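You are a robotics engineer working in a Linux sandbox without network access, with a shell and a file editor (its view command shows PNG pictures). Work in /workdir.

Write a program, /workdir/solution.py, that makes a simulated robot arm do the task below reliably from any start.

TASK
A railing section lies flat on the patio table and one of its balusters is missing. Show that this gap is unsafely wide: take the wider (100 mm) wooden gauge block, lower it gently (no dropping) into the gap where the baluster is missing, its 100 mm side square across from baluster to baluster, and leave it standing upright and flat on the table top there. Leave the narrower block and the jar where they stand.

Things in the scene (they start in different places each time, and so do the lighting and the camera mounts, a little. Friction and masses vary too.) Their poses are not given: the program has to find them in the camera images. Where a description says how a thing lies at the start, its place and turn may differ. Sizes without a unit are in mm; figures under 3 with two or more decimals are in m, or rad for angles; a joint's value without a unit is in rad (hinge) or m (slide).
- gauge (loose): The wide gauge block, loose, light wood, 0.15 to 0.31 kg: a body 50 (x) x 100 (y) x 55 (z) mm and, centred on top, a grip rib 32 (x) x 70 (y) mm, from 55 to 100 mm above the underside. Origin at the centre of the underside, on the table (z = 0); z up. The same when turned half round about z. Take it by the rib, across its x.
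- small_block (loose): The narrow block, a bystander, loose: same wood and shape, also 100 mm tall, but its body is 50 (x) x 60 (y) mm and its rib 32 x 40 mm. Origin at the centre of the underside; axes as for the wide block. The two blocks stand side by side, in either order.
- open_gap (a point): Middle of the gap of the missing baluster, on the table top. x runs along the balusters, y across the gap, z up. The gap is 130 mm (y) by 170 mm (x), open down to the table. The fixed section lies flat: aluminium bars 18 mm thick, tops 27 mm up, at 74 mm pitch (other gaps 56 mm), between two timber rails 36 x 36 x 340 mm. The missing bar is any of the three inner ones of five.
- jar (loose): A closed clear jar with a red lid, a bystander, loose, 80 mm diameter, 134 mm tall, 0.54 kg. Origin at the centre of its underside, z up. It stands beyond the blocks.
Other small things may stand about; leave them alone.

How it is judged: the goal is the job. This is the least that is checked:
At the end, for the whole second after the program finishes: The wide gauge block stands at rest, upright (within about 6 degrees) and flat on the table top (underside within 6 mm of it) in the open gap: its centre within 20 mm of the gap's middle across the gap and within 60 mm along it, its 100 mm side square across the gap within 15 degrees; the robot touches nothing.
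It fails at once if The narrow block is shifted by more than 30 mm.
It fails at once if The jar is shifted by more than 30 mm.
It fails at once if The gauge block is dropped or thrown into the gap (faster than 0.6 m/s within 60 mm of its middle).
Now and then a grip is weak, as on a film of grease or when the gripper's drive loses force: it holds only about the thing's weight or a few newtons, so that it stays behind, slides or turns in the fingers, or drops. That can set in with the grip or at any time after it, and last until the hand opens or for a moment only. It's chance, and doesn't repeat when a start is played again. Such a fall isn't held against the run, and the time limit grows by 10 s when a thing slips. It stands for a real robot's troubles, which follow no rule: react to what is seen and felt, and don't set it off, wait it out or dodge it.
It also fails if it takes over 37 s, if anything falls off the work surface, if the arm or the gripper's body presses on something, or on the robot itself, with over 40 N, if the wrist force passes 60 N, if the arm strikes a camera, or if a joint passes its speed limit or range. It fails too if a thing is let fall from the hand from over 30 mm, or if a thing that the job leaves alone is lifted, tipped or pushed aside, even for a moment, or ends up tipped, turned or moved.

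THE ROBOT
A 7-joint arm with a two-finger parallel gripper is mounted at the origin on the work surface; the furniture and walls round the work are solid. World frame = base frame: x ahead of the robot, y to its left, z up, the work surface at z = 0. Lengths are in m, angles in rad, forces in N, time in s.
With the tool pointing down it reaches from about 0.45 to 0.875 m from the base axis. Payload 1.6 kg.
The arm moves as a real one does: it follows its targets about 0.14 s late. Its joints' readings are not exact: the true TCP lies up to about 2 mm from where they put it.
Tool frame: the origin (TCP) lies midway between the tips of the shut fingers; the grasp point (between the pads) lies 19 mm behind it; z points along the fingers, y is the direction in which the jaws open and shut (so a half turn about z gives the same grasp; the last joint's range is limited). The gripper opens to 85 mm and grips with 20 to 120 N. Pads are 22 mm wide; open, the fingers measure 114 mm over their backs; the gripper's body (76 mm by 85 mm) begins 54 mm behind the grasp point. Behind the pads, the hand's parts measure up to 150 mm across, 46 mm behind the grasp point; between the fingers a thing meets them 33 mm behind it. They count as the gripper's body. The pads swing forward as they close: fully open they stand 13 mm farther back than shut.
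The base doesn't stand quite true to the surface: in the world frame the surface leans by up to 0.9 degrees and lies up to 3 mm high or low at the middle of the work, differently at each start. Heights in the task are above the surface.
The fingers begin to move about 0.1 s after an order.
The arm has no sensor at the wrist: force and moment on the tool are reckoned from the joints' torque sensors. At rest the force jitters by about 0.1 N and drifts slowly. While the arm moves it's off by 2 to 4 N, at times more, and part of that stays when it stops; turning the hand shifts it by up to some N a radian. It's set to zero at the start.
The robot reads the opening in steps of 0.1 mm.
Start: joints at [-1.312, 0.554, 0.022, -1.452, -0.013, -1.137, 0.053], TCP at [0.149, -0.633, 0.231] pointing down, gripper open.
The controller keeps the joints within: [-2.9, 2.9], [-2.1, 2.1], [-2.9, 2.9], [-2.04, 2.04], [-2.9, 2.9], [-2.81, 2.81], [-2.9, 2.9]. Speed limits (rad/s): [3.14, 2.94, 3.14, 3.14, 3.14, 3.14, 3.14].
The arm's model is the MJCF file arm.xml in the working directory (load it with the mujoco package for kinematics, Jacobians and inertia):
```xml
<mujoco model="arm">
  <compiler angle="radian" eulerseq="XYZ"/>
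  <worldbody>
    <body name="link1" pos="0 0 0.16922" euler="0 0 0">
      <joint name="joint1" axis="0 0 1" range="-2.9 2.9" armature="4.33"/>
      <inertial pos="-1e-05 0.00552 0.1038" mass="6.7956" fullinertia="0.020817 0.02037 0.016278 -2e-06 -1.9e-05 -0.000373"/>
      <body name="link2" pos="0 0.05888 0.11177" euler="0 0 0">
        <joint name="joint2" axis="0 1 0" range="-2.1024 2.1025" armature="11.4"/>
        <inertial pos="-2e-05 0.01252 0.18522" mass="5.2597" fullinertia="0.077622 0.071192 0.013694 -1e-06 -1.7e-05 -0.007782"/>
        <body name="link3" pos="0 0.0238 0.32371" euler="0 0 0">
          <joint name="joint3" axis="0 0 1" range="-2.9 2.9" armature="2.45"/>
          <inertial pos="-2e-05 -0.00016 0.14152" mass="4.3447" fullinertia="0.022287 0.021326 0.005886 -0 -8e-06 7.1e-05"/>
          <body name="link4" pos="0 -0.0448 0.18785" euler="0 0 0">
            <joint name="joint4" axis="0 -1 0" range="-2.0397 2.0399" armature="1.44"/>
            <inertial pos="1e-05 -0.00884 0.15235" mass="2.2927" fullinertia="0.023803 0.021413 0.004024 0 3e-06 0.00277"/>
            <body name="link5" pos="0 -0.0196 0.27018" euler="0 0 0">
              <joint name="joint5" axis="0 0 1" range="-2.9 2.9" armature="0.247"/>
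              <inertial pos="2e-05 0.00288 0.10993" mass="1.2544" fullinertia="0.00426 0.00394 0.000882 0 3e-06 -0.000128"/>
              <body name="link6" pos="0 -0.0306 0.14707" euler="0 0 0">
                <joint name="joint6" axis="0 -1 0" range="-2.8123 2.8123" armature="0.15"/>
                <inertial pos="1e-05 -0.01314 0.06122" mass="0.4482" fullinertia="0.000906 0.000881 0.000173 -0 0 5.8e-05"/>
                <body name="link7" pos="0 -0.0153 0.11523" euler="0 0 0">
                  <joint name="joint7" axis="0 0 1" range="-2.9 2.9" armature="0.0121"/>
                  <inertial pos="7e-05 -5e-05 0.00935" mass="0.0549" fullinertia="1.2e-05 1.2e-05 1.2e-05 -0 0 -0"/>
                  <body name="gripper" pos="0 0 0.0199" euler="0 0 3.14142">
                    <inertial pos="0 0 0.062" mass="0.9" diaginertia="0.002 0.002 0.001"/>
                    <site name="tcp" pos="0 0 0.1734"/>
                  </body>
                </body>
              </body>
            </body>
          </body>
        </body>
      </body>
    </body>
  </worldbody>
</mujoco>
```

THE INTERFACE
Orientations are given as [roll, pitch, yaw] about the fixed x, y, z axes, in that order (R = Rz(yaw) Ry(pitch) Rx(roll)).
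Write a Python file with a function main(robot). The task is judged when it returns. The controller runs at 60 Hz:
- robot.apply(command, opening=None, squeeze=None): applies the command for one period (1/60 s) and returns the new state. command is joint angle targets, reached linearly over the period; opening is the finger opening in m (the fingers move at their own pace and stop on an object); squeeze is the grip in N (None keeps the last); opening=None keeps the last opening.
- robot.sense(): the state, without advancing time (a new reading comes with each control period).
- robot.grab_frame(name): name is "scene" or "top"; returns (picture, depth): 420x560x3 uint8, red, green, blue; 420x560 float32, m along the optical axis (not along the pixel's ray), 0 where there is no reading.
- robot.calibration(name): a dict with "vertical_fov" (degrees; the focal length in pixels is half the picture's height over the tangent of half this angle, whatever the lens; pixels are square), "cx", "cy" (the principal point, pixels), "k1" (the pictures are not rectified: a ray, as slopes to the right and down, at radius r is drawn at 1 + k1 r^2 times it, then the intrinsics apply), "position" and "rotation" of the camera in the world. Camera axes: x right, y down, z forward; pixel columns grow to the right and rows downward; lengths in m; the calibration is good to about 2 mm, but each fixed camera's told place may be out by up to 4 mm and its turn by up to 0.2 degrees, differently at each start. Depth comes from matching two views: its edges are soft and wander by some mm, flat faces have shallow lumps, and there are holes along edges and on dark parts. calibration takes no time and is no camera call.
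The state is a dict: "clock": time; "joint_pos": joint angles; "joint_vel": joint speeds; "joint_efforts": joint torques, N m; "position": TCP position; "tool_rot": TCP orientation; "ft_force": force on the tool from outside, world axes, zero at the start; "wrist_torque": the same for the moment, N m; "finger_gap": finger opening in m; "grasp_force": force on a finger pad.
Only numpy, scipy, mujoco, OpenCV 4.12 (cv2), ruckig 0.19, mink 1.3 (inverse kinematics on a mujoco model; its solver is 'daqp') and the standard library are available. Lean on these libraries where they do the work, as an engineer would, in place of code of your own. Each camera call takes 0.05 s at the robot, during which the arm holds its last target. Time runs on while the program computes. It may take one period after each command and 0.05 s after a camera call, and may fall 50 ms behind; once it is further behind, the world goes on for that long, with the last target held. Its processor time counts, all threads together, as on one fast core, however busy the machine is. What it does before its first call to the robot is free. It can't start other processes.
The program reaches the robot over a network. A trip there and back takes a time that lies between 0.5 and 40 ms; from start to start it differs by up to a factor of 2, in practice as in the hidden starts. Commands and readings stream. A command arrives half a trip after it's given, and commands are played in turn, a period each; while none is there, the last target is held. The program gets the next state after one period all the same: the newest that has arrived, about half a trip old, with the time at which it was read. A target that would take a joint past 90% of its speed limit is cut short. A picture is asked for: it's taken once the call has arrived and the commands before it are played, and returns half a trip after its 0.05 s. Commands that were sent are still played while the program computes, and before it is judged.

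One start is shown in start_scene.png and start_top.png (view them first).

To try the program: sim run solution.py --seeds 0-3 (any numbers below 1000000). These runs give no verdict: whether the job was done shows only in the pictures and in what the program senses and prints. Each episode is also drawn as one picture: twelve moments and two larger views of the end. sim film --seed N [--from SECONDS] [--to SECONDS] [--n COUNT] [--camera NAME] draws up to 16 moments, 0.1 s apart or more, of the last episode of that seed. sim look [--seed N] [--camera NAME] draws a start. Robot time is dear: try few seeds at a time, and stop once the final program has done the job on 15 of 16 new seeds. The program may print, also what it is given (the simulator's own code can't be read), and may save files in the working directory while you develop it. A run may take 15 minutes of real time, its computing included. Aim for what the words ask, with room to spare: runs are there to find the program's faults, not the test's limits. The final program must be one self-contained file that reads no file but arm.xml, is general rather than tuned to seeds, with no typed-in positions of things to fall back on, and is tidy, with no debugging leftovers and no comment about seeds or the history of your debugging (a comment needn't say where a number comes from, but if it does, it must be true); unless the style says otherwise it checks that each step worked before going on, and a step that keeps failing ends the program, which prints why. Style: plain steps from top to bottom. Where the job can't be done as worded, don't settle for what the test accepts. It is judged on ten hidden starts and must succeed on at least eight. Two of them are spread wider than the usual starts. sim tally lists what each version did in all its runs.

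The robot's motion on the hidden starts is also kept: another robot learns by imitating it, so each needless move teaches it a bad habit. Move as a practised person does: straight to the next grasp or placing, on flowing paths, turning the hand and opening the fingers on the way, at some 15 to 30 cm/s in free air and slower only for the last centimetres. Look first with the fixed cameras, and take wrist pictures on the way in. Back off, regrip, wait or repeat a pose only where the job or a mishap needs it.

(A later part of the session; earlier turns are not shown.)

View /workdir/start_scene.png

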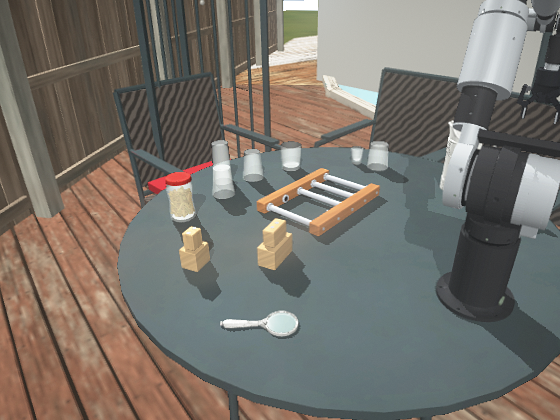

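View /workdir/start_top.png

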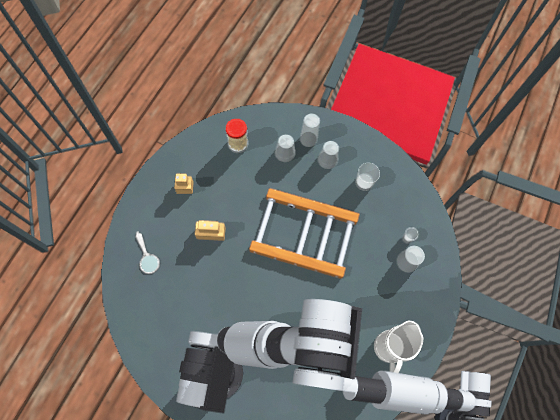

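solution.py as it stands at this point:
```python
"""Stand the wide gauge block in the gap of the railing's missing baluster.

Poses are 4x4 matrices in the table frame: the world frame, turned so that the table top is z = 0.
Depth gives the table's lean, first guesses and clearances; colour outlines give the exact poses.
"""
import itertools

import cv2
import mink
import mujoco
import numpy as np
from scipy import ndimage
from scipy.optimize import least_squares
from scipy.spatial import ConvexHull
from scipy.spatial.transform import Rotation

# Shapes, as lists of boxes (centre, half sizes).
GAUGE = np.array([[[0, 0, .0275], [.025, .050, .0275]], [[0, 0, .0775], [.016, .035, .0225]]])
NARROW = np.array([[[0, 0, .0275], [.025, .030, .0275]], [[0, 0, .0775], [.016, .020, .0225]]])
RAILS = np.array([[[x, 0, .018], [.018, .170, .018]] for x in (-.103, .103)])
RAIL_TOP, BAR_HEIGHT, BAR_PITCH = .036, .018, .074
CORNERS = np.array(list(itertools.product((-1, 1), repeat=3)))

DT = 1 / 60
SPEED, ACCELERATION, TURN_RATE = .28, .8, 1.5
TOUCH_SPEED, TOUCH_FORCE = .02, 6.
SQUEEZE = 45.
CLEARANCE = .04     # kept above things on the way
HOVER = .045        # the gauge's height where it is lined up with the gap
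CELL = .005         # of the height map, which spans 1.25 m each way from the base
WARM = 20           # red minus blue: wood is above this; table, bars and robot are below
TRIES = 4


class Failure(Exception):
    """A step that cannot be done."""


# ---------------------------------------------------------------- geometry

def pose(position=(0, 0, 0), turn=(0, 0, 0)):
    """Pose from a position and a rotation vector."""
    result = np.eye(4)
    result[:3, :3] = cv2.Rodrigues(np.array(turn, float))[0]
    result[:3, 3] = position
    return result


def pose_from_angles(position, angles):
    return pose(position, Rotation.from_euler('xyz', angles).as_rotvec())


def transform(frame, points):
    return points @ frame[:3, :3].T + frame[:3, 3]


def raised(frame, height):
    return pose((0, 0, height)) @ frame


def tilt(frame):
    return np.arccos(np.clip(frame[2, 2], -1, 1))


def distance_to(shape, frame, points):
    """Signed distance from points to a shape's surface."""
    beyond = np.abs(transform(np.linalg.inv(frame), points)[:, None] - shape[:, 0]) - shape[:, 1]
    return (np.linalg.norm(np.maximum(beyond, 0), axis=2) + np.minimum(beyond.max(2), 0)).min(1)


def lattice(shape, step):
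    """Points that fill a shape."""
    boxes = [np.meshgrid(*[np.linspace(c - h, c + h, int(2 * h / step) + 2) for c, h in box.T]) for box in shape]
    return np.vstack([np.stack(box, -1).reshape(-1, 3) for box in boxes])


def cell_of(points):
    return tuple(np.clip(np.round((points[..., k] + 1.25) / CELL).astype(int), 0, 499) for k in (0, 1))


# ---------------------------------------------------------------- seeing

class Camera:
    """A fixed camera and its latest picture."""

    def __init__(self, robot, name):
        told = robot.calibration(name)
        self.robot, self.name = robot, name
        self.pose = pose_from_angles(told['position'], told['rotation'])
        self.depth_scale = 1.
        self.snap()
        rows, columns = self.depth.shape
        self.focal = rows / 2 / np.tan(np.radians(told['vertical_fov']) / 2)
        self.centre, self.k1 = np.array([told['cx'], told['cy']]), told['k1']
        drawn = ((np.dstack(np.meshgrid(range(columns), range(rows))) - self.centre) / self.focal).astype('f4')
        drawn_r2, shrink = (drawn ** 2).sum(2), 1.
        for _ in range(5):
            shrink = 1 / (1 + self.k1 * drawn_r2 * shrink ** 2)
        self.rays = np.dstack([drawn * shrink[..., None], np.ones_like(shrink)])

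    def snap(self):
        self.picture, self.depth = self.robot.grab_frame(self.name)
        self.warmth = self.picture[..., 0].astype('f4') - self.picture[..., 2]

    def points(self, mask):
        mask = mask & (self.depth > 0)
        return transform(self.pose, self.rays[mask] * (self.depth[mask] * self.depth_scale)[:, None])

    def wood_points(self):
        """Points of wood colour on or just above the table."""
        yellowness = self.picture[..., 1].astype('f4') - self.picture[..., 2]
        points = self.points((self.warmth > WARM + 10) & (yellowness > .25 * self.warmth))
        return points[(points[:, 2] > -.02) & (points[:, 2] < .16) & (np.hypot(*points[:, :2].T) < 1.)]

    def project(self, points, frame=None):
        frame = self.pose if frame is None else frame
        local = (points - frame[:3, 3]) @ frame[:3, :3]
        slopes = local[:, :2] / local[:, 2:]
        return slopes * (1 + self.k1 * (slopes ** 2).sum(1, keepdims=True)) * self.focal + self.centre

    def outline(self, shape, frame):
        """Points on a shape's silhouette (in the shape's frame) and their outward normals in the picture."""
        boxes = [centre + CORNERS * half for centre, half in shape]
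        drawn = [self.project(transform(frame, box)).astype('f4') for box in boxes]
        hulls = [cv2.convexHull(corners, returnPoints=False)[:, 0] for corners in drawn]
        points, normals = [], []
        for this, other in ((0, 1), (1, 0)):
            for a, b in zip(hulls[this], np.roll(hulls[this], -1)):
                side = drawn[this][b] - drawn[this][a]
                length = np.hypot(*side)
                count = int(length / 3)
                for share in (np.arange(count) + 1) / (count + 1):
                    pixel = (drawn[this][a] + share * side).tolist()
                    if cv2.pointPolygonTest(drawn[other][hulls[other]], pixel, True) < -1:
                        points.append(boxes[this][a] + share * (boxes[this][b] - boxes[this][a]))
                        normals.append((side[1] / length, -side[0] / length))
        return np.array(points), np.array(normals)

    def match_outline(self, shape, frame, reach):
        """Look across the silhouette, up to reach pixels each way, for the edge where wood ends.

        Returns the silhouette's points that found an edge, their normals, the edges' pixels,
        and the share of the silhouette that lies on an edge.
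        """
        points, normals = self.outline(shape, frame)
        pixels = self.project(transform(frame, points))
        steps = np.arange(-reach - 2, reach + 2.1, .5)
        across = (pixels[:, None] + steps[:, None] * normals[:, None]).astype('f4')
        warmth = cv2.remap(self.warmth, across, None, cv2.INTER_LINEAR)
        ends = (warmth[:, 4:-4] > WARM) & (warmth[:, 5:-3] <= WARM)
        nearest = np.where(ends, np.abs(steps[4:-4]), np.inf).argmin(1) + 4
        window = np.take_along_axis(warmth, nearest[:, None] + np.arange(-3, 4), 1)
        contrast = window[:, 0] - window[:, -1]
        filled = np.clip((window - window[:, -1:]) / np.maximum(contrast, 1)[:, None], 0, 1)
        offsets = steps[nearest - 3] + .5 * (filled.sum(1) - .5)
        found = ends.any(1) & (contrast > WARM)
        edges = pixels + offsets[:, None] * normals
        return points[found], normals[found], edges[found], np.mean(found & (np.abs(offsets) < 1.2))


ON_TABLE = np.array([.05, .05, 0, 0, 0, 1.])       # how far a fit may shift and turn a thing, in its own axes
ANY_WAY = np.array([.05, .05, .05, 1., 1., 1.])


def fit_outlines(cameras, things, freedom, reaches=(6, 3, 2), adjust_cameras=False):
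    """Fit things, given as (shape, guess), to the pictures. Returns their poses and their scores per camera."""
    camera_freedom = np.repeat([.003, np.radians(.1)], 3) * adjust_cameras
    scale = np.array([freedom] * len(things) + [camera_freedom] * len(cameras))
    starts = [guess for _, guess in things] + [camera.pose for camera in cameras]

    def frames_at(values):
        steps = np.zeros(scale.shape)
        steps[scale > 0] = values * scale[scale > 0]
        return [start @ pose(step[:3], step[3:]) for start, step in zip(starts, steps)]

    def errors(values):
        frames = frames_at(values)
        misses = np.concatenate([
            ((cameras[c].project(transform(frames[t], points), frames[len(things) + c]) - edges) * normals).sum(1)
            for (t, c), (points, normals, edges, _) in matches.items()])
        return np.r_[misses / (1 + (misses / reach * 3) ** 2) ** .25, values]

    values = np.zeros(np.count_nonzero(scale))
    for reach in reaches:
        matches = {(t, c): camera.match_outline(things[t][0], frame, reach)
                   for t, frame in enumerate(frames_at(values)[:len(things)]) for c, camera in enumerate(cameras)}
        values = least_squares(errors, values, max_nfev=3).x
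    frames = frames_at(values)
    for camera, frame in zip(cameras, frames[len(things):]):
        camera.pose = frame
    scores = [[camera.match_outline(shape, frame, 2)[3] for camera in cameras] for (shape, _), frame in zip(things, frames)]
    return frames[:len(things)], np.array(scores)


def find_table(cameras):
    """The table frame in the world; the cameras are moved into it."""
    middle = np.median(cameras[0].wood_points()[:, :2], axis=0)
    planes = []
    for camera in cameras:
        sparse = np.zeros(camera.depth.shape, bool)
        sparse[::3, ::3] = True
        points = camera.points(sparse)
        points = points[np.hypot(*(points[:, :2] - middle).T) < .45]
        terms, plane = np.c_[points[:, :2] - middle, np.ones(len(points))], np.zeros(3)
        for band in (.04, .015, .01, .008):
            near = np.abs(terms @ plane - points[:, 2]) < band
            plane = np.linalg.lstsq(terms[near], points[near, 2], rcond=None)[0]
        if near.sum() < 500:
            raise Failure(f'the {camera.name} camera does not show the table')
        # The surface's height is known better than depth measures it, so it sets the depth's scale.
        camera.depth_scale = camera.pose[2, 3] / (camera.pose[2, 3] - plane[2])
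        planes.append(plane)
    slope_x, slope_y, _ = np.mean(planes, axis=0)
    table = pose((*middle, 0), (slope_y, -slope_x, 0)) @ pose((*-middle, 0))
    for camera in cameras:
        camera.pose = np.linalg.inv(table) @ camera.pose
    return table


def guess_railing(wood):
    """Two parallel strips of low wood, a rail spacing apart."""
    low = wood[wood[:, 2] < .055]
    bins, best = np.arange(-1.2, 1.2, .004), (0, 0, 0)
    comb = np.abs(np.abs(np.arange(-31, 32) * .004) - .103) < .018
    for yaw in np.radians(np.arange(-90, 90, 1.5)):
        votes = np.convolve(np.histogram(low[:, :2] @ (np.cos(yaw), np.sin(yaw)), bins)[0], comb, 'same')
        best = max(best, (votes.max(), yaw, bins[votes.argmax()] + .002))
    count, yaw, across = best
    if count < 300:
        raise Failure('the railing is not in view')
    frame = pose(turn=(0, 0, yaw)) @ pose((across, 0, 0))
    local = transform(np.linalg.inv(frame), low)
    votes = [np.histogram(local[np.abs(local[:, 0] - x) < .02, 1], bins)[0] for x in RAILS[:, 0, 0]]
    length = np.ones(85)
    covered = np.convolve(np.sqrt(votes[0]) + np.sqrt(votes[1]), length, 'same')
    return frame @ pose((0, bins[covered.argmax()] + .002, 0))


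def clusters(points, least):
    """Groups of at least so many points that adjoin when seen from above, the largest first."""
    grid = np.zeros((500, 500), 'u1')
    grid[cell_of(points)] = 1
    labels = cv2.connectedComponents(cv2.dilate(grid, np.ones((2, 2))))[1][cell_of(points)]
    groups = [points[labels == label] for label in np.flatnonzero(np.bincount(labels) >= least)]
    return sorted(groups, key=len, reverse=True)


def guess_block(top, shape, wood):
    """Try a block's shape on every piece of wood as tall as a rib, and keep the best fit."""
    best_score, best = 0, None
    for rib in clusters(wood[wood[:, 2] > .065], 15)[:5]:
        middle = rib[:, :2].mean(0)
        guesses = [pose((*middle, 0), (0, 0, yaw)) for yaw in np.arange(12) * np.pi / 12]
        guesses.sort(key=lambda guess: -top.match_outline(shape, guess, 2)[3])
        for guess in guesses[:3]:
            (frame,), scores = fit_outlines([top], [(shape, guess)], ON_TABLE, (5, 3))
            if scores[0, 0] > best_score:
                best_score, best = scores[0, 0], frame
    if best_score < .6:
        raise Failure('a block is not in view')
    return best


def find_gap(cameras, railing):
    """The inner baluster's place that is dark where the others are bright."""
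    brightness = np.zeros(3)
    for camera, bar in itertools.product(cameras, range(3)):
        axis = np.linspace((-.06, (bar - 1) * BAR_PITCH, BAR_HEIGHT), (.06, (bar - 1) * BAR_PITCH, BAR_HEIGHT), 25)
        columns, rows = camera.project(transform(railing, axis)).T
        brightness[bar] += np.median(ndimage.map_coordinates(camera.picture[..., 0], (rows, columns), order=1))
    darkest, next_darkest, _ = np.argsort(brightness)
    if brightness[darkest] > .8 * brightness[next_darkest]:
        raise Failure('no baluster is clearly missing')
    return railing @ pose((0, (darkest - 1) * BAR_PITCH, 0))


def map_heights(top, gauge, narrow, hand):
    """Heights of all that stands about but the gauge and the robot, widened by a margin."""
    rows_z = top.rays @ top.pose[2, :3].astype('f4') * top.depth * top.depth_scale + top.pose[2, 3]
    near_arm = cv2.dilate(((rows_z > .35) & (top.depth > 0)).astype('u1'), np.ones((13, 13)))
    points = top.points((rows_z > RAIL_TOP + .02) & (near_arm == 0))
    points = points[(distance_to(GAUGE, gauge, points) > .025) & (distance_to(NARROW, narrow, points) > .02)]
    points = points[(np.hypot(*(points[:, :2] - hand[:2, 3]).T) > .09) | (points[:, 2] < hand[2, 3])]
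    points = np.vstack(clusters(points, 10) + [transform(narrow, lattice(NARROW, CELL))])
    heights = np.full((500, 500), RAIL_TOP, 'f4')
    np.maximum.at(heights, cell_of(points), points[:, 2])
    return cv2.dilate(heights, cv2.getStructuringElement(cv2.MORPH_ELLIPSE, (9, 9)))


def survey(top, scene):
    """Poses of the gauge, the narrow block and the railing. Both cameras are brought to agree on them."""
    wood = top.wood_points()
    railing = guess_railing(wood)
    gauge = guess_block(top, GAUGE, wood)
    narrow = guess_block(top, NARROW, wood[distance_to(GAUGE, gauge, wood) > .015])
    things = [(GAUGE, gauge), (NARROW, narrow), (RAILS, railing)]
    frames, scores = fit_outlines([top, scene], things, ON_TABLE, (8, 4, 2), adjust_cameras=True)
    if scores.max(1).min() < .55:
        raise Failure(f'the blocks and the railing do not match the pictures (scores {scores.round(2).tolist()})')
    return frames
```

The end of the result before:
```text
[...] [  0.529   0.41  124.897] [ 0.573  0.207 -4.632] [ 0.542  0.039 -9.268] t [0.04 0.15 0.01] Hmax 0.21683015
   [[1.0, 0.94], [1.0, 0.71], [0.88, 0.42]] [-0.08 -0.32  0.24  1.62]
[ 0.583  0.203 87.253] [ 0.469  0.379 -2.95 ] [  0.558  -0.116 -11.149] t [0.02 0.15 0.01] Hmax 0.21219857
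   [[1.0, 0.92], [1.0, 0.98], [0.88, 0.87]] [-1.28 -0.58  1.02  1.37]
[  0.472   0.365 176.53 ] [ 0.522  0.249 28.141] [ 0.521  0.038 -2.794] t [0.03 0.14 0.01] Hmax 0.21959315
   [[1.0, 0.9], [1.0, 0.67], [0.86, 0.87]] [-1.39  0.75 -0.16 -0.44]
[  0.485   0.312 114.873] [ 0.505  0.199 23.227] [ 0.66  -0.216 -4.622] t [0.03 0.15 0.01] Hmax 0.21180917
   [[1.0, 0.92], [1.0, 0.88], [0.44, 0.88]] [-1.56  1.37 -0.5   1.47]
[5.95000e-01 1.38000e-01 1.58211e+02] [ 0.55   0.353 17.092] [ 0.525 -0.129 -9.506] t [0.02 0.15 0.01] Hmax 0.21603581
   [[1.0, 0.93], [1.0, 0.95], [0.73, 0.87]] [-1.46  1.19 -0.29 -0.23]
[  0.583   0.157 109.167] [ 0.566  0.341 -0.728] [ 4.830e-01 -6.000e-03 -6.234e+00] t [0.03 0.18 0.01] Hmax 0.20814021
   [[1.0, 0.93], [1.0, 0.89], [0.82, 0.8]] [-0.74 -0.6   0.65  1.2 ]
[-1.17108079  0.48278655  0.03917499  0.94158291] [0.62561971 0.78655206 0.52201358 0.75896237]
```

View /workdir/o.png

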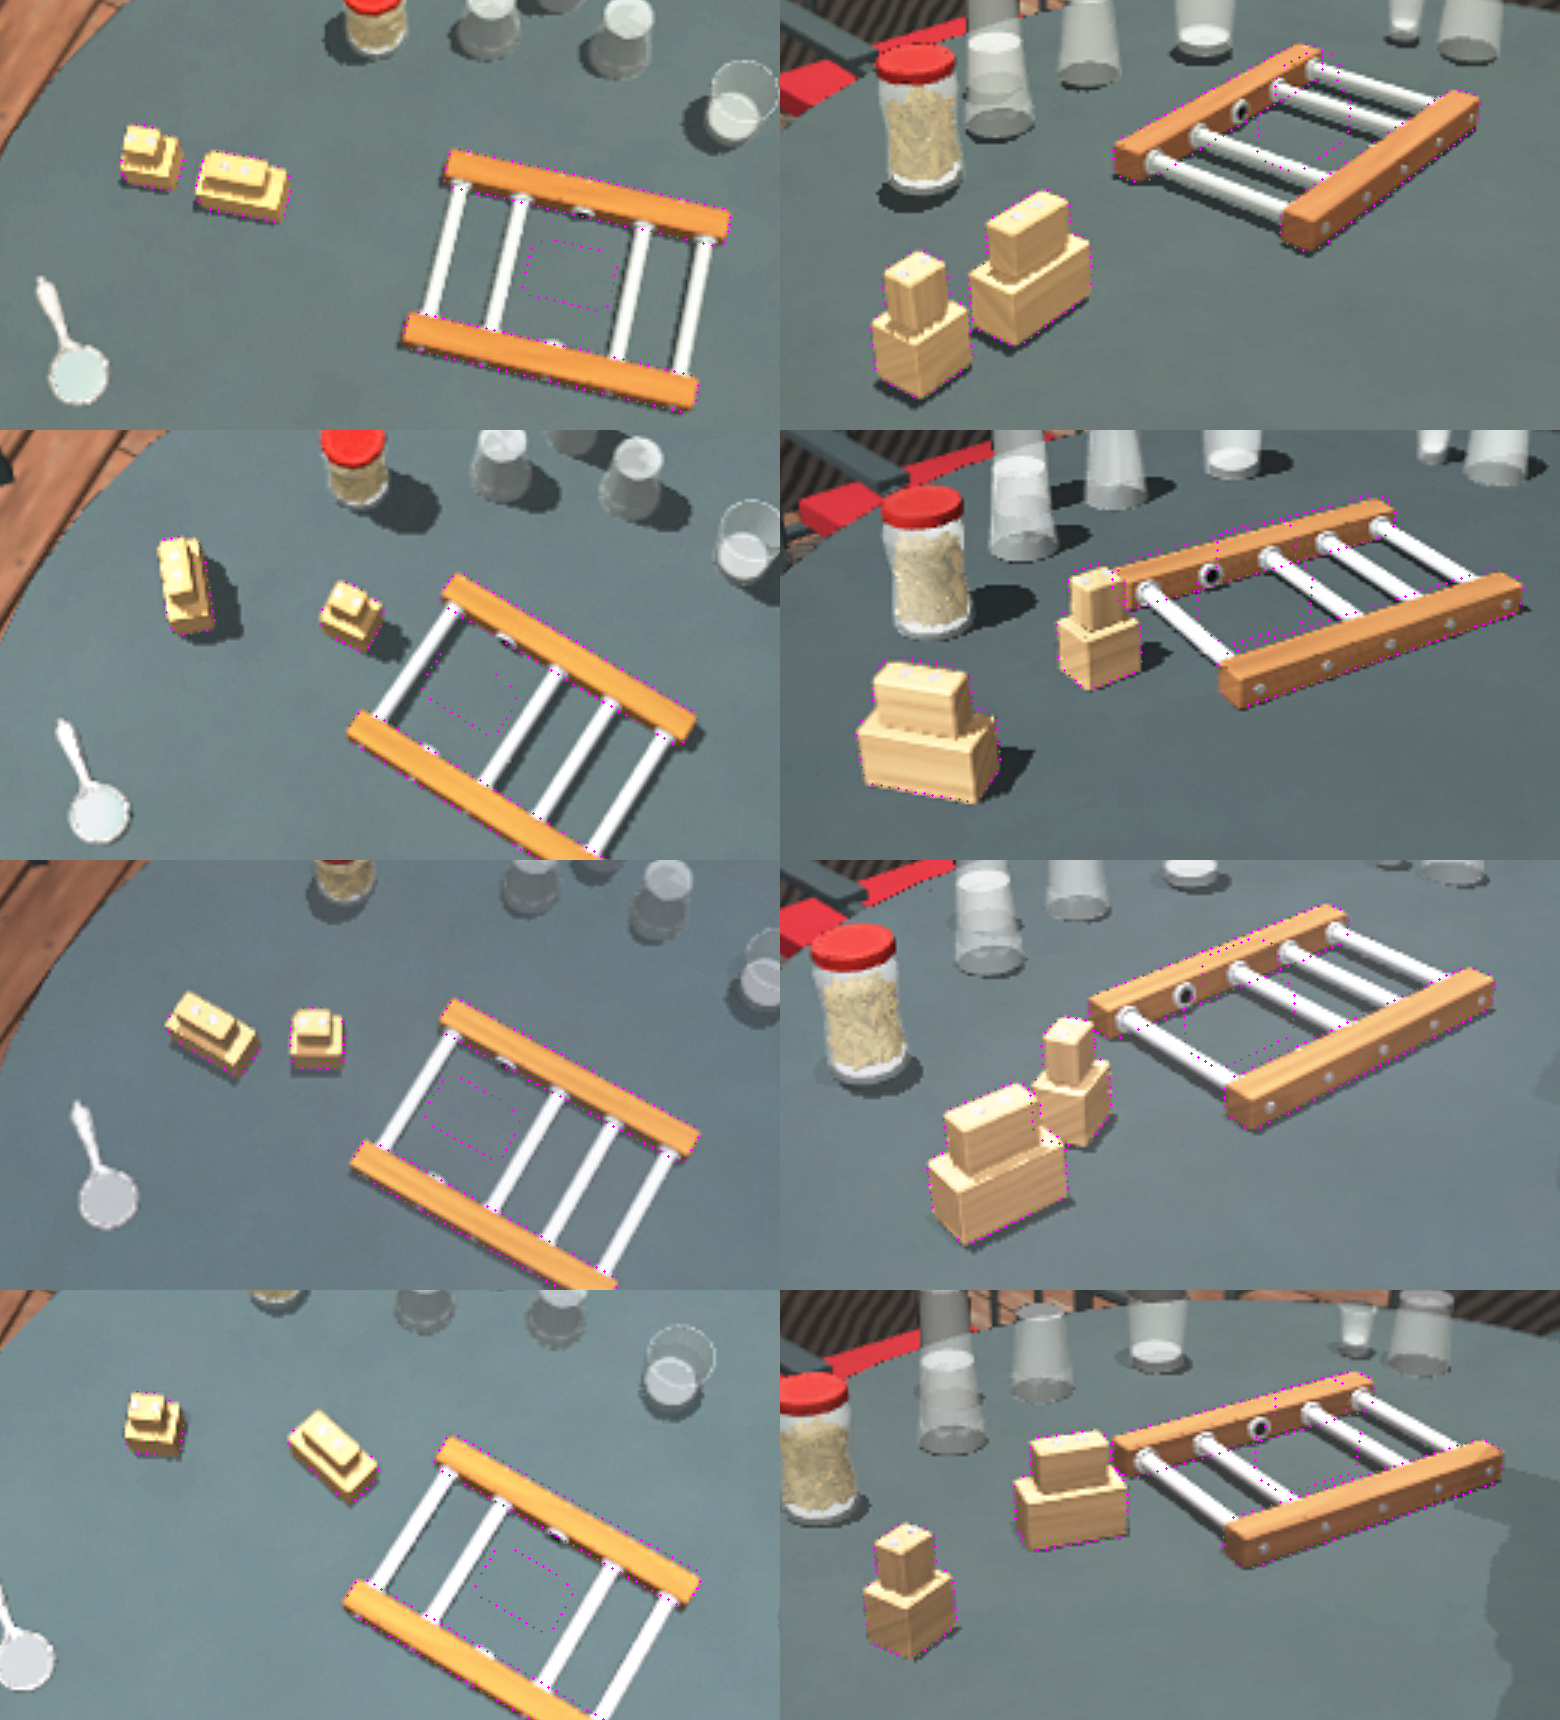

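```bash
cd /workdir; python - <<'E'
s=open('solution.py').read()
s=s.replace("values = least_squares(errors, values, max_nfev=3).x","values = least_squares(errors, values, method='lm', ftol=.01, diff_step=None).x")
s=s.replace(", diff_step=None","")
s+='''

def search_gauge(cameras, narrow, railing):
    """The gauge's pose wherever and however it lies, from both cameras."""
    wood = []
    for camera in cameras:
        points = camera.wood_points()
        wood.append(points[(distance_to(RAILS, railing, points) > .012) & (distance_to(NARROW, narrow, points) > .015)])
    quarter = np.pi / 2
    leans = [(0, 0, 0), (.5, 0, 0), (0, .6, 0), (quarter, 0, 0), (0, quarter, 0)]
    turns = [pose(turn=(0, 0, yaw)) @ pose(turn=lean) for lean in leans for yaw in np.arange(8) * np.pi / 4]
    best_score, best = 0, None
    for piece in clusters(np.vstack(wood), 150)[:2]:
        sample = piece[::len(piece) // 120]
        guesses = []
        for turn in turns:
            start = pose(np.median(sample, axis=0)) @ turn @ pose((0, 0, -.05))
            fit = least_squares(lambda x: distance_to(GAUGE, pose(x) @ start, sample), np.zeros(3), method='lm', ftol=.03)
            guesses.append((fit.cost, pose(fit.x) @ start))
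        for _, guess in sorted(guesses, key=lambda guess: guess[0])[:12]:
            (frame,), scores = fit_outlines(cameras, [(GAUGE, guess)], ANY_WAY, (8, 5, 3, 2))
            score = scores.mean() - 20 * np.abs(distance_to(GAUGE, frame, sample)).mean()
            if score > best_score:
                best_score, best = score, frame
    if best_score < .4:
        raise Failure('the gauge is nowhere to be seen')
    return best


def stands_in(gap, gauge):
    """Whether the gauge stands flat and square between the balusters."""
    local = np.linalg.inv(gap) @ gauge
    return bool(np.all(np.abs(local[:3, 3]) < (.045, .016, .006))
                and tilt(local) < np.radians(5) and abs(local[1, 0]) < np.sin(np.radians(8)))


# ---------------------------------------------------------------- planning

# Points of the open hand, and the way the hand points when it is upright.
HAND = lattice(np.array([[[0, 0, -.01], [.011, .045, .01]], [[0, 0, -.075], [.038, .075, .01]]]), .03)
DOWNWARD = pose(turn=(np.pi, 0, 0))


def wrist_turn(tool):
    """The tool's orientation relative to the arm's bearing, which is what the wrist has to supply."""
    bearing = np.arctan2(tool[1, 3], tool[0, 3])
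    return Rotation.from_matrix((pose(turn=(0, 0, -bearing)) @ tool @ DOWNWARD)[:3, :3])


def choose_grasp(arm, gauge, gap):
    """The tool's pose on the gauge, and the gauge's goal, that need the least turning of the wrist.

    An upright gauge is taken from above across the rib's thickness. One that leans or lies is taken
    at a slant, so that the hand points well downward both at the grasp and at the gap.
    """
    options = []
    for half_turn, side, slant, lengthwise, end in itertools.product(
            (0, np.pi), (0, np.pi), (0, .4, .8), (False, True), (0, np.pi)):
        if lengthwise and not slant:
            continue
        grasp = (pose((0, 0, .080), (0, 0, side + (0 if lengthwise else np.pi / 2))) @ pose(turn=(0, slant, 0))
                 @ pose((.01 * slant, 0, 0), (0, 0, half_turn)) @ DOWNWARD @ pose((0, 0, .019)))
        goal = gap @ pose(turn=(0, 0, end))
        lean = tilt(gauge @ grasp @ DOWNWARD)
        turns = [wrist_turn(tool).as_rotvec() for tool in (arm.target, gauge @ grasp, goal @ grasp)]
        if lean < .9 and max(abs(turn[2]) for turn in turns[1:]) < 2.6:
            effort = np.linalg.norm(turns[1] - turns[0]) + 1.5 * np.linalg.norm(turns[2] - turns[1])
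            options.append((effort + 10 * (slant + 3 * lengthwise + 3 * max(lean - .5, 0)), grasp, goal, lengthwise))
    for _, grasp, goal, lengthwise in sorted(options, key=lambda option: option[0]):
        if arm.reaches(gauge @ grasp) and arm.reaches(goal @ grasp):
            return grasp, goal, .070 if lengthwise else .032
    raise Failure('the gauge lies where or how the hand cannot take it')


def smooth(values, half_width):
    """Round off a sequence's corners, keeping its ends."""
    half_width = min(half_width, len(values) - 1)
    padded = np.pad(values, [(half_width, half_width), (0, 0)], 'reflect', reflect_type='odd')
    weights = np.bartlett(2 * half_width + 1)
    return ndimage.convolve1d(padded, weights / weights.sum(), axis=0)[half_width:-half_width]


def resample(rows, marks, new_marks):
    return np.column_stack([np.interp(new_marks, marks, column) for column in rows.T])


def as_row(tool):
    """A tool pose as six path coordinates: position and wrist turn."""
    return np.r_[tool[:3, 3], wrist_turn(tool).as_rotvec()]


def as_pose(row):
    return pose(row[:3], (0, 0, np.arctan2(row[1], row[0]))) @ pose(turn=row[3:]) @ DOWNWARD


def arch(start, rise, end, lead_in, heights, body):
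    """Waypoints: up from start, round the base over whatever is in the body's way, and in to end."""
    first, last = as_row(raised(start, rise)), as_row(end @ pose((0, 0, -lead_in)))
    share = np.linspace(0, 1, 61)
    rows = first + np.outer(share ** 2 * (3 - 2 * share), last - first)
    radius = np.linspace(np.hypot(*first[:2]), np.hypot(*last[:2]), len(share))
    bearing = np.linspace(np.arctan2(first[1], first[0]), np.arctan2(last[1], last[0]), len(share))
    rows[:, :3] = np.c_[radius * np.cos(bearing), radius * np.sin(bearing), np.zeros(len(share))]
    points = np.array([transform(as_pose(row), body) for row in rows])
    needed = (heights[cell_of(points)] + CLEARANCE - points[..., 2]).max(1)
    needed[[0, -1]] = np.maximum(needed[[0, -1]], (first[2], last[2]))
    profile = np.c_[np.r_[share, 0, 1], np.r_[needed, -1, -1]]
    ridge = np.sort(ConvexHull(profile).vertices)[:-2]
    rows[:, 2] = np.interp(share, share[ridge], needed[ridge])
    return np.vstack([as_row(start), rows] + [last] * bool(last[2] < rows[-1, 2]) + [as_row(end)])


def schedule(waypoints, speed=SPEED, slow_length=0., slow_speed=SPEED):
    """Tool poses, one per period, along the rounded waypoints; the last slow_length is taken at slow_speed."""
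    weights = np.repeat([1, SPEED / TURN_RATE], 3)
    marks = np.r_[0, np.cumsum(np.linalg.norm(np.diff(waypoints, axis=0) * weights, axis=1) + 1e-7)]
    rows = smooth(resample(waypoints, marks, np.linspace(0, marks[-1], int(marks[-1] / .001) + 4)), 65)
    steps = np.diff(rows, axis=0) * weights
    lengths = np.linalg.norm(steps, axis=1) + 1e-9
    marks = np.r_[0, np.cumsum(lengths)]
    bend = np.linalg.norm(np.diff(steps[:, :3] / lengths[:, None], axis=0), axis=1) / lengths[1:]
    limit = np.r_[0, np.minimum(speed ** 2, 1.5 * ACCELERATION / (bend + 1e-6)), 0]
    slow = marks > marks[-1] - slow_length
    limit[slow] = np.minimum(limit[slow], slow_speed ** 2)
    gain = 2 * ACCELERATION * marks
    limit = np.minimum(np.minimum.accumulate(limit - gain) + gain, np.minimum.accumulate((limit + gain)[::-1])[::-1] - gain)
    speeds = np.sqrt(np.maximum(limit, 0))
    times = np.r_[0, np.cumsum(2 * lengths / (speeds[1:] + speeds[:-1]))]
    return [as_pose(row) for row in smooth(resample(rows, times, np.arange(-3 * DT, times[-1] + 4 * DT, DT)), 4)[1:]]


# ---------------------------------------------------------------- moving

class Arm:
    """Streams tool poses to the robot."""

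    def __init__(self, robot):
        self.model = mujoco.MjModel.from_xml_path('arm.xml')
        self.joints = mink.Configuration(self.model)
        self.tool_task = mink.FrameTask('tcp', 'site', position_cost=1., orientation_cost=.3)
        self.posture_task = mink.PostureTask(self.model, cost=[0, 0, .002, 0, 0, 0, 0])
        self.posture_task.set_target(np.zeros(7))
        self.model.jnt_range *= .985
        self.limits = [mink.ConfigurationLimit(self.model, gain=.2),
                       mink.VelocityLimit(self.model, {f'joint{k}': 2.3 for k in range(1, 8)})]
        self.robot, self.state = robot, robot.sense()
        self.joints.update(self.state['joint_pos'])
        self.table = np.eye(4)

    @property
    def target(self):
        """The tool pose last commanded."""
        return np.linalg.inv(self.table) @ self.joints.get_transform_frame_to_world('tcp', 'site').as_matrix()

    @property
    def tool(self):
        """The tool pose last read."""
        return np.linalg.inv(self.table) @ pose_from_angles(self.state['position'], self.state['tool_rot'])

    def solve(self, joints, tool):
        """Move a joint configuration one period toward a tool pose; returns the distance that is left."""
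        self.tool_task.set_target(mink.SE3.from_matrix(self.table @ tool))
        velocity = mink.solve_ik(joints, [self.tool_task, self.posture_task], DT, 'daqp', 1e-4, limits=self.limits)
        joints.integrate_inplace(velocity, DT)
        return np.linalg.norm(self.tool_task.compute_error(joints) * np.repeat([1, .1], 3))

    def reaches(self, tool):
        joints = mink.Configuration(self.model, self.joints.q)
        joints.update(np.r_[np.arctan2(tool[1, 3], tool[0, 3]), joints.q[1:6], -wrist_turn(tool).as_rotvec()[2]])
        return any(self.solve(joints, tool) < .001 for _ in range(80))

    def step(self, tool=None, opening=None):
        if tool is not None and self.solve(self.joints, tool) > .015:
            raise Failure('the arm cannot follow its path')
        self.state = self.robot.apply(self.joints.q, opening, SQUEEZE)
        LOG.append(np.r_[self.state['clock'], self.target[:3,3], self.tool[:3,3], self.state['ft_force'], self.state['finger_gap'], self.state['grasp_force'], self.joints.q])  #DBG

    def follow(self, path, opening=None, stop_if=None):
        """Follow a path to its end (True), or brake along it once stop_if() holds (False)."""
        for index, tool in enumerate(path):
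            self.step(tool, opening)
            if stop_if and stop_if():
                for ahead in np.cumsum(np.linspace(1, 0, 12)):
                    here, part = divmod(min(index + ahead, len(path) - 1.001), 1)
                    self.step(as_pose((1 - part) * as_row(path[int(here)]) + part * as_row(path[int(here) + 1])))
                return False
        return True

    def move_straight(self, tool, **options):
        return self.follow(schedule(np.array([as_row(self.target), as_row(tool)])), **options)

    def wait_until(self, condition, seconds, opening=None):
        for _ in range(round(seconds / DT)):
            self.step(opening=opening)
            if condition():
                return True
        return False

    def holds(self, width):
        return abs(self.state['finger_gap'] - width) < .004

    def grip(self, width):
        """Shut the fingers; True if they hold a thing of this width firmly."""
        return self.wait_until(lambda: self.holds(width) and self.state['grasp_force'] > .6 * SQUEEZE, 1.2, opening=0.)

    def release(self, opening):
        if not self.wait_until(lambda: self.state['finger_gap'] > opening - .012, 1.5, opening):
            raise Failure('the fingers do not open')

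    def lower(self, tool, width):
        """Lower the load until it meets something near a tool pose. Returns how far above that pose it ended."""
        path = schedule(np.array([as_row(self.target), as_row(raised(tool, -.006))]), .09, .014, TOUCH_SPEED)
        forces = []
        for waypoint in path + path[-1:] * 12:
            self.step(waypoint)
            forces.append(self.state['ft_force'][2])
            if not self.holds(width):
                break
            if forces[-1] - np.median(forces[-25:]) > TOUCH_FORCE:
                self.step(raised(self.target, self.tool[2, 3] - self.target[2, 3]))
                break
        return self.tool[2, 3] - tool[2, 3]


# ---------------------------------------------------------------- the job

def see_in_hand(arm, scene, grasp):
    """The tool's pose on the gauge as it is now: the gauge may have slid or swung between the pads."""
    scene.snap()
    arm.step()
    expected = arm.tool @ np.linalg.inv(grasp)
    jaws_along_x = abs(grasp[0, 1]) > .5
    freedom = np.array([.002, .01, .03, .2, 0, 0] if jaws_along_x else [.01, .002, .03, 0, .2, 0])
    fits = [fit_outlines([scene], [(GAUGE, raised(expected, -slide))], freedom) for slide in (0, .012, .024)]
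    (seen,), scores = max(fits, key=lambda fit: fit[1][0, 0])
    change = np.linalg.inv(expected) @ seen
    print('in hand', arm.state['clock'], (change[:3,3]*1000).round(1), np.degrees(tilt(change)).round(1), [f[1].round(2).item() for f in fits])  #DBG
    if scores[0, 0] > .5 and (np.linalg.norm(change[:3, 3]) > .006 or tilt(change) > np.radians(4)):
        print('The gauge has moved in the fingers; allowing for it.')
        return np.linalg.inv(seen) @ arm.tool
    return grasp


def set_down(arm, scene, goal, grasp, width):
    """From above the gap, lower the gauge onto the table. False if it was lost from the fingers."""
    for _ in range(TRIES):
        grasp = see_in_hand(arm, scene, grasp)
        aligned = raised(goal @ grasp, arm.target[2, 3] - (goal @ grasp)[2, 3])
        if np.abs(aligned - arm.target).max() > .002:
            arm.move_straight(aligned)
        short = arm.lower(goal @ grasp, width)
        print('lowered', arm.state['clock'], short)  #DBG
        if not arm.holds(width):
            return False
        if short < .007:
            return True
        print('The gauge met something above the table; lining it up again.')
        arm.move_straight(raised(goal, HOVER) @ grasp)
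    raise Failure('the gauge does not go down into the gap')


def look_for_gauge(arm, top, scene, likely, narrow, railing, heights):
    """The gauge's pose after the hand has left it. Unless it stands about where expected, the arm makes way for a search."""
    scene.snap()
    (gauge,), scores = fit_outlines([scene], [(GAUGE, likely)], ON_TABLE)
    print('look', scores, ((np.linalg.inv(likely)@gauge)[:3,3]*1000).round(1))  #DBG
    if scores[0, 0] > .6:
        return gauge
    aside = pose(turn=(0, 0, -.8)) @ pose((*arm.target[:2, 3], .25), (0, 0, 0))
    aside = as_pose(np.r_[aside[:3, 3], 0, 0, as_row(arm.target)[5]])
    arm.follow(schedule(arch(arm.target, .02, aside, 0, heights, HAND)))
    arm.wait_until(lambda: np.abs(arm.state['joint_vel']).max() < .05, .5)
    top.snap()
    scene.snap()
    return search_gauge([top, scene], narrow, railing)


def place_gauge(robot):
    arm = Arm(robot)

    # Look: the table, the two blocks, the railing's gap and whatever else stands about.
    top, scene = Camera(robot, 'top'), Camera(robot, 'scene')
    arm.table = find_table([top, scene])
    gauge, narrow, railing = survey(top, scene)
    gap = find_gap([top, scene], railing)
    heights = map_heights(top, gauge, narrow, arm.tool)
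    print('gauge',gauge[:3,3].round(3),'narrow',narrow[:3,3].round(3),'gap',gap[:3,3].round(3))  #DBG

    for _ in range(TRIES):
        # Reach for the rib, turning the hand and setting the fingers on the way, and grip it.
        grasp, goal, width = choose_grasp(arm, gauge, gap)
        opening = min(width + .03, .085)
        reach = arch(arm.target, 0, gauge @ grasp, .085, heights, HAND)
        arm.follow(schedule(reach, SPEED, .025, .1), opening)
        likely = gauge
        if arm.grip(width):
            print('gripped', arm.state['clock'], arm.state['finger_gap'])  #DBG
            # Carry the gauge to just above the gap, and lower it until it stands.
            load = np.vstack([HAND, transform(np.linalg.inv(grasp), lattice(GAUGE, .03))])
            carry = arch(arm.target, .06, raised(goal, HOVER) @ grasp, 0, heights, load)
            if not arm.follow(schedule(carry), stop_if=lambda: not arm.holds(width)):
                print('The gauge slipped out on the way.', arm.state['clock'], arm.tool[:3,3])
            else:
                likely = goal
                if not set_down(arm, scene, goal, grasp, width):
                    print('The gauge slipped out over the gap.')
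        else:
            print('The grip did not hold.', arm.state)

        # Let go, draw back, and see where the gauge stands.
        arm.release(opening)
        arm.move_straight(arm.target @ pose((0, 0, -np.clip(.15 - arm.target[2, 3], .02, .09))))
        gauge = look_for_gauge(arm, top, scene, likely, narrow, railing, heights)
        if stands_in(gap, gauge):
            print('The gauge stands in the gap.', arm.state['clock'])
            return
    raise Failure(f'the gauge is not in the gap after {TRIES} tries')


LOG = []  #DBG
def main(robot):
    try:
        place_gauge(robot)
    except Failure as reason:
        print(f'Stopped: {reason}.')
    import time; np.save('/workdir/logs/%d.npy'%time.time_ns(), LOG)  #DBG
'''
open('solution.py','w').write(s)
E
mkdir -p logs; export OMP_NUM_THREADS=1 OPENBLAS_NUM_THREADS=1; python t.py
cat > t3.py <<'E'
exec(open('t.py').read().split('tiles=')[0])
import mujoco
from scipy.spatial.transform import Rotation as Ro
class F(R):
    def __init__(s,d): s.d=d;s.m=mujoco.MjModel.from_xml_path('arm.xml');s.dd=mujoco.MjData(s.m);s.t=0
    def sense(s): return s.d['s']
    def apply(s,q,o,f):
        s.dd.qpos[:]=q;mujoco.mj_kinematics(s.m,s.dd);s.t+=1/60
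        return dict(s.d['s'],clock=s.t,position=s.dd.site_xpos[0].copy(),tool_rot=Ro.from_matrix(s.dd.site_xmat[0].reshape(3,3)).as_euler('xyz'))
for i,d in enumerate(D+[D[0]]*3):
    r=F(d);arm=S.Arm(r);cams=[S.Camera(r,n) for n in('top','scene')];arm.table=S.find_table(cams);g,n,rl=S.survey(*cams);gap=S.find_gap(cams,rl);H=S.map_heights(cams[0],g,n,arm.tool)
    if i>=len(D): gap[:2,3]=[(.46,0),(.44,0),(.8,-.1)][i-len(D)]
    t=time.process_time();grasp,goal,w=S.choose_grasp(arm,g,gap);p=S.schedule(S.arch(arm.target,0,g@grasp,.085,H,S.HAND),S.SPEED,.025,.1);t=time.process_time()-t
    load=np.vstack([S.HAND,S.transform(np.linalg.inv(grasp),S.lattice(S.GAUGE,.03))])
    for k in range(3):
        if k==1:p=S.schedule(S.arch(arm.target,.06,S.raised(goal,S.HOVER)@grasp,0,H,load))
        if k==2:p=S.schedule(np.array([S.as_row(arm.target),S.as_row(goal@grasp)]))
        S.LOG.clear();arm.follow(p);L=np.array(S.LOG)
        print(k,round(t,2),'T %.1f zmax %.3f err %.4f'%(len(p)/60,L[:,3].max(),abs(arm.target-p[-1]).max()),'v',abs(np.diff(L[:,12:],axis=0)*60).max(0).round(1),'a',abs(np.diff(L[:,12:],2,axis=0)*3600).max().round(1),L[-1,12:].round(2))
E
python t3.py
```

```text
[ 0.516  0.3   13.454] [ 0.504  0.417 13.856] [ 0.571 -0.095 10.384] t [0.04 0.18 0.01] Hmax 0.20945136
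   [[1.0, 0.98], [1.0, 1.0], [0.87, 0.87]] [-2.24  0.86 -0.11  1.05]
[ 0.473  0.245 88.927] [ 0.608  0.353 29.177] [ 0.588 -0.011  2.213] t [0.03 0.16 0.01] Hmax 0.21141179
   [[1.0, 1.0], [1.0, 0.91], [0.74, 0.88]] [-0.63  1.2  -0.56  1.51]
[  0.529   0.41  124.932] [ 0.573  0.207 -4.32 ] [ 0.542  0.039 -9.276] t [0.03 0.16 0.01] Hmax 0.2168478
   [[1.0, 0.82], [1.0, 0.66], [0.88, 0.43]] [-0.08 -0.32  0.25  1.57]
[ 0.584  0.203 87.257] [ 0.469  0.379 -2.937] [  0.558  -0.116 -11.139] t [0.03 0.17 0.01] Hmax 0.21221387
   [[1.0, 0.92], [1.0, 0.98], [0.88, 0.87]] [-1.3  -0.57  1.02  1.38]
[  0.472   0.365 176.488] [ 0.522  0.249 28.179] [ 0.521  0.038 -2.791] t [0.03 0.16 0.01] Hmax 0.21955402
   [[1.0, 0.9], [1.0, 0.67], [0.86, 0.87]] [-1.38  0.74 -0.14 -0.44]
[  0.485   0.312 114.954] [ 0.505  0.199 23.072] [ 0.66  -0.216 -4.621] t [0.03 0.15 0.01] Hmax 0.21169868
   [[1.0, 0.92], [1.0, 0.88], [0.45, 0.88]] [-1.53  1.37 -0.54  1.43]
[5.95000e-01 1.38000e-01 1.58204e+02] [ 0.55   0.353 17.112] [ 0.525 -0.129 -9.535] t [0.03 0.16 0.01] Hmax 0.21605614
   [[1.0, 0.93], [1.0, 0.95], [0.75, 0.87]] [-1.47  1.19 -0.29 -0.24]
[  0.583   0.157 109.153] [ 0.566  0.341 -0.866] [ 4.830e-01 -6.000e-03 -6.233e+00] t [0.03 0.21 0.01] Hmax 0.20821589
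   [[1.0, 0.93], [1.0, 0.89], [0.82, 0.81]] [-0.79 -0.58  0.67  1.26]
[-1.17814398  0.48733134  0.03664687  0.94004298] [0.61744598 0.78181191 0.53140252 0.75480358]
0 0.02 T 5.2 zmax 0.249 err 0.0000 v [0.5 0.3 0.2 0.1 0.1 0.5 0.4] a 2.2 [ 0.51  0.66  0.09 -1.75 -0.07 -0.74 -1.18]
1 0.02 T 2.3 zmax 0.137 err 0.0000 v [0.4 0.3 0.1 0.2 0.1 0.5 0.6] a 2.3 [-0.11  0.59 -0.01 -1.75  0.01 -0.81 -1.87]
2 0.02 T 0.6 zmax 0.106 err 0.0000 v [0.  0.2 0.  0.1 0.  0.3 0. ] a 1.7 [-0.11  0.66 -0.01 -1.78  0.   -0.72 -1.87]
0 0.02 T 4.8 zmax 0.252 err 0.0000 v [0.5 0.4 0.1 0.2 0.  0.5 0.2] a 2.3 [ 0.49  0.57  0.06 -1.95 -0.07 -0.6   0.61]
1 0.02 T 2.0 zmax 0.137 err 0.0000 v [0.4 0.4 0.3 0.2 0.2 0.5 0.9] a 3.0 [ 0.13  0.61 -0.14 -1.73  0.12 -0.79  1.46]
2 0.02 T 0.6 zmax 0.106 err 0.0000 v [0.1 0.2 0.1 0.1 0.1 0.3 0.1] a 1.7 [ 0.08  0.67 -0.08 -1.76  0.08 -0.7   1.49]
0 0.02 T 5.6 zmax 0.255 err 0.0000 v [0.4 0.3 0.1 0.1 0.  0.4 0. ] a 2.0 [ 0.66  0.75  0.05 -1.55 -0.04 -0.83  0.12]
1 0.02 T 2.6 zmax 0.201 err 0.0000 v [0.4 0.3 0.1 0.3 0.1 0.5 1.1] a 2.4 [ 0.1   0.53  0.02 -1.87  0.   -0.73 -1.29]
2 0.02 T 0.6 zmax 0.106 err 0.0000 v [0.  0.3 0.  0.1 0.  0.4 0. ] a 1.8 [ 0.11  0.6   0.01 -1.9   0.01 -0.64 -1.3 ]
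0 0.02 T 4.7 zmax 0.252 err 0.0000 v [0.4 0.3 0.1 0.1 0.  0.4 0.1] a 2.0 [ 0.34  0.69  0.05 -1.7  -0.03 -0.75  0.45]
1 0.02 T 2.2 zmax 0.137 err 0.0000 v [0.4 0.3 0.3 0.2 0.2 0.5 0.9] a 2.8 [-0.04  0.61 -0.18 -1.75  0.16 -0.8   1.47]
2 0.02 T 0.6 zmax 0.106 err 0.0000 v [0.1 0.2 0.2 0.1 0.1 0.4 0.1] a 1.7 [-0.09  0.66 -0.1  -1.79  0.11 -0.7   1.5 ]
0 0.02 T 5.4 zmax 0.260 err 0.0000 v [0.5 0.3 0.1 0.1 0.1 0.5 0.3] a 2.2 [ 0.65  0.66  0.08 -1.75 -0.06 -0.74 -0.76]
1 0.02 T 2.2 zmax 0.201 err 0.0000 v [0.4 0.4 0.1 0.3 0.1 0.6 0.7] a 2.7 [ 0.14  0.52 -0.03 -1.9   0.02 -0.74 -1.42]
2 0.02 T 0.6 zmax 0.106 err 0.0000 v [0.  0.3 0.  0.1 0.  0.4 0. ] a 1.9 [ 0.13  0.59 -0.02 -1.93  0.02 -0.64 -1.41]
0 0.02 T 5.1 zmax 0.252 err 0.0000 v [0.5 0.3 0.1 0.1 0.  0.5 0.1] a 2.2 [ 0.57  0.62  0.06 -1.82 -0.05 -0.69  0.22]
1 0.02 T 3.1 zmax 0.201 err 0.0000 v [0.4 0.4 0.2 0.3 0.1 0.6 0.7] a 2.0 [-0.22  0.78 -0.11 -1.39  0.11 -0.97  1.29]
2 0.02 T 0.6 zmax 0.106 err 0.0000 v [0.1 0.2 0.1 0.1 0.1 0.3 0.1] a 1.4 [-0.24  0.83 -0.06 -1.43  0.08 -0.89  1.31]
0 0.02 T 4.5 zmax 0.255 err 0.0000 v [0.5 0.3 0.2 0.1 0.1 0.5 0.4] a 2.1 [ 0.22  0.68  0.08 -1.71 -0.07 -0.76 -0.85]
1 0.02 T 1.9 zmax 0.137 err 0.0000 v [0.4 0.3 0.1 0.2 0.1 0.5 0.8] a 2.7 [-0.19  0.53  0.01 -1.87 -0.01 -0.75 -1.58]
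2 0.02 T 0.6 zmax 0.106 err 0.0000 v [0.  0.3 0.  0.1 0.  0.4 0. ] a 1.8 [-0.19  0.6   0.01 -1.89 -0.01 -0.66 -1.58]
0 0.02 T 4.5 zmax 0.248 err 0.0000 v [0.5 0.3 0.1 0.1 0.  0.5 0. ] a 2.1 [ 0.26  0.66  0.06 -1.75 -0.04 -0.72  0.01]
1 0.02 T 2.0 zmax 0.137 err 0.0000 v [0.6 0.4 1.  0.3 0.6 0.4 1.3] a 15.9 [ 0.09  0.46 -0.07 -2.01  0.07 -0.67 -1.49]
2 0.02 T 0.6 zmax 0.106 err 0.0000 v [0.3 0.4 0.3 0.  0.4 0.3 0.4] a 2.0 [ 0.15  0.56 -0.15 -2.01  0.17 -0.57 -1.59]
0 0.02 T 5.2 zmax 0.249 err 0.0000 v [0.5 0.3 0.2 0.1 0.1 0.5 0.4] a 2.2 [ 0.51  0.66  0.09 -1.75 -0.07 -0.74 -1.18]
1 0.02 T 2.0 zmax 0.137 err 0.0000 v [0.4 0.4 0.9 0.3 0.6 0.5 0.7] a 13.8 [ 0.25  0.48 -0.24 -2.01  0.17 -0.68 -1.86]
2 0.02 T 0.6 zmax 0.106 err 0.0000 v [0.2 0.4 0.3 0.  0.6 0.3 0.5] a 2.8 [ 0.3   0.59 -0.33 -2.01  0.32 -0.6  -1.99]
0 0.02 T 5.2 zmax 0.249 err 0.0000 v [0.5 0.3 0.2 0.1 0.1 0.5 0.4] a 2.2 [ 0.51  0.66  0.09 -1.75 -0.07 -0.74 -1.18]
1 0.02 T 2.0 zmax 0.137 err 0.0001 v [0.7 0.5 1.4 0.3 0.9 0.5 1.1] a 16.1 [ 0.41  0.52 -0.46 -2.01  0.35 -0.7  -2.02]
2 0.02 T 0.6 zmax 0.106 err 0.0001 v [0.2 0.5 0.3 0.  0.7 0.2 0.7] a 3.7 [ 0.45  0.65 -0.53 -2.01  0.54 -0.64 -2.19]
0 0.02 T 5.2 zmax 0.249 err 0.0000 v [0.5 0.3 0.2 0.1 0.1 0.5 0.4] a 2.2 [ 0.51  0.66  0.09 -1.75 -0.07 -0.74 -1.18]
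1 0.02 T 2.8 zmax 0.170 err 0.0000 v [0.4 0.3 0.1 0.5 0.1 0.5 0.5] a 2.7 [-0.1   0.97  0.03 -0.99 -0.02 -1.2  -1.83]
2 0.02 T 0.6 zmax 0.106 err 0.0000 v [0.  0.2 0.  0.1 0.  0.3 0. ] a 1.4 [-0.09  1.01  0.01 -1.01 -0.01 -1.12 -1.83]
```

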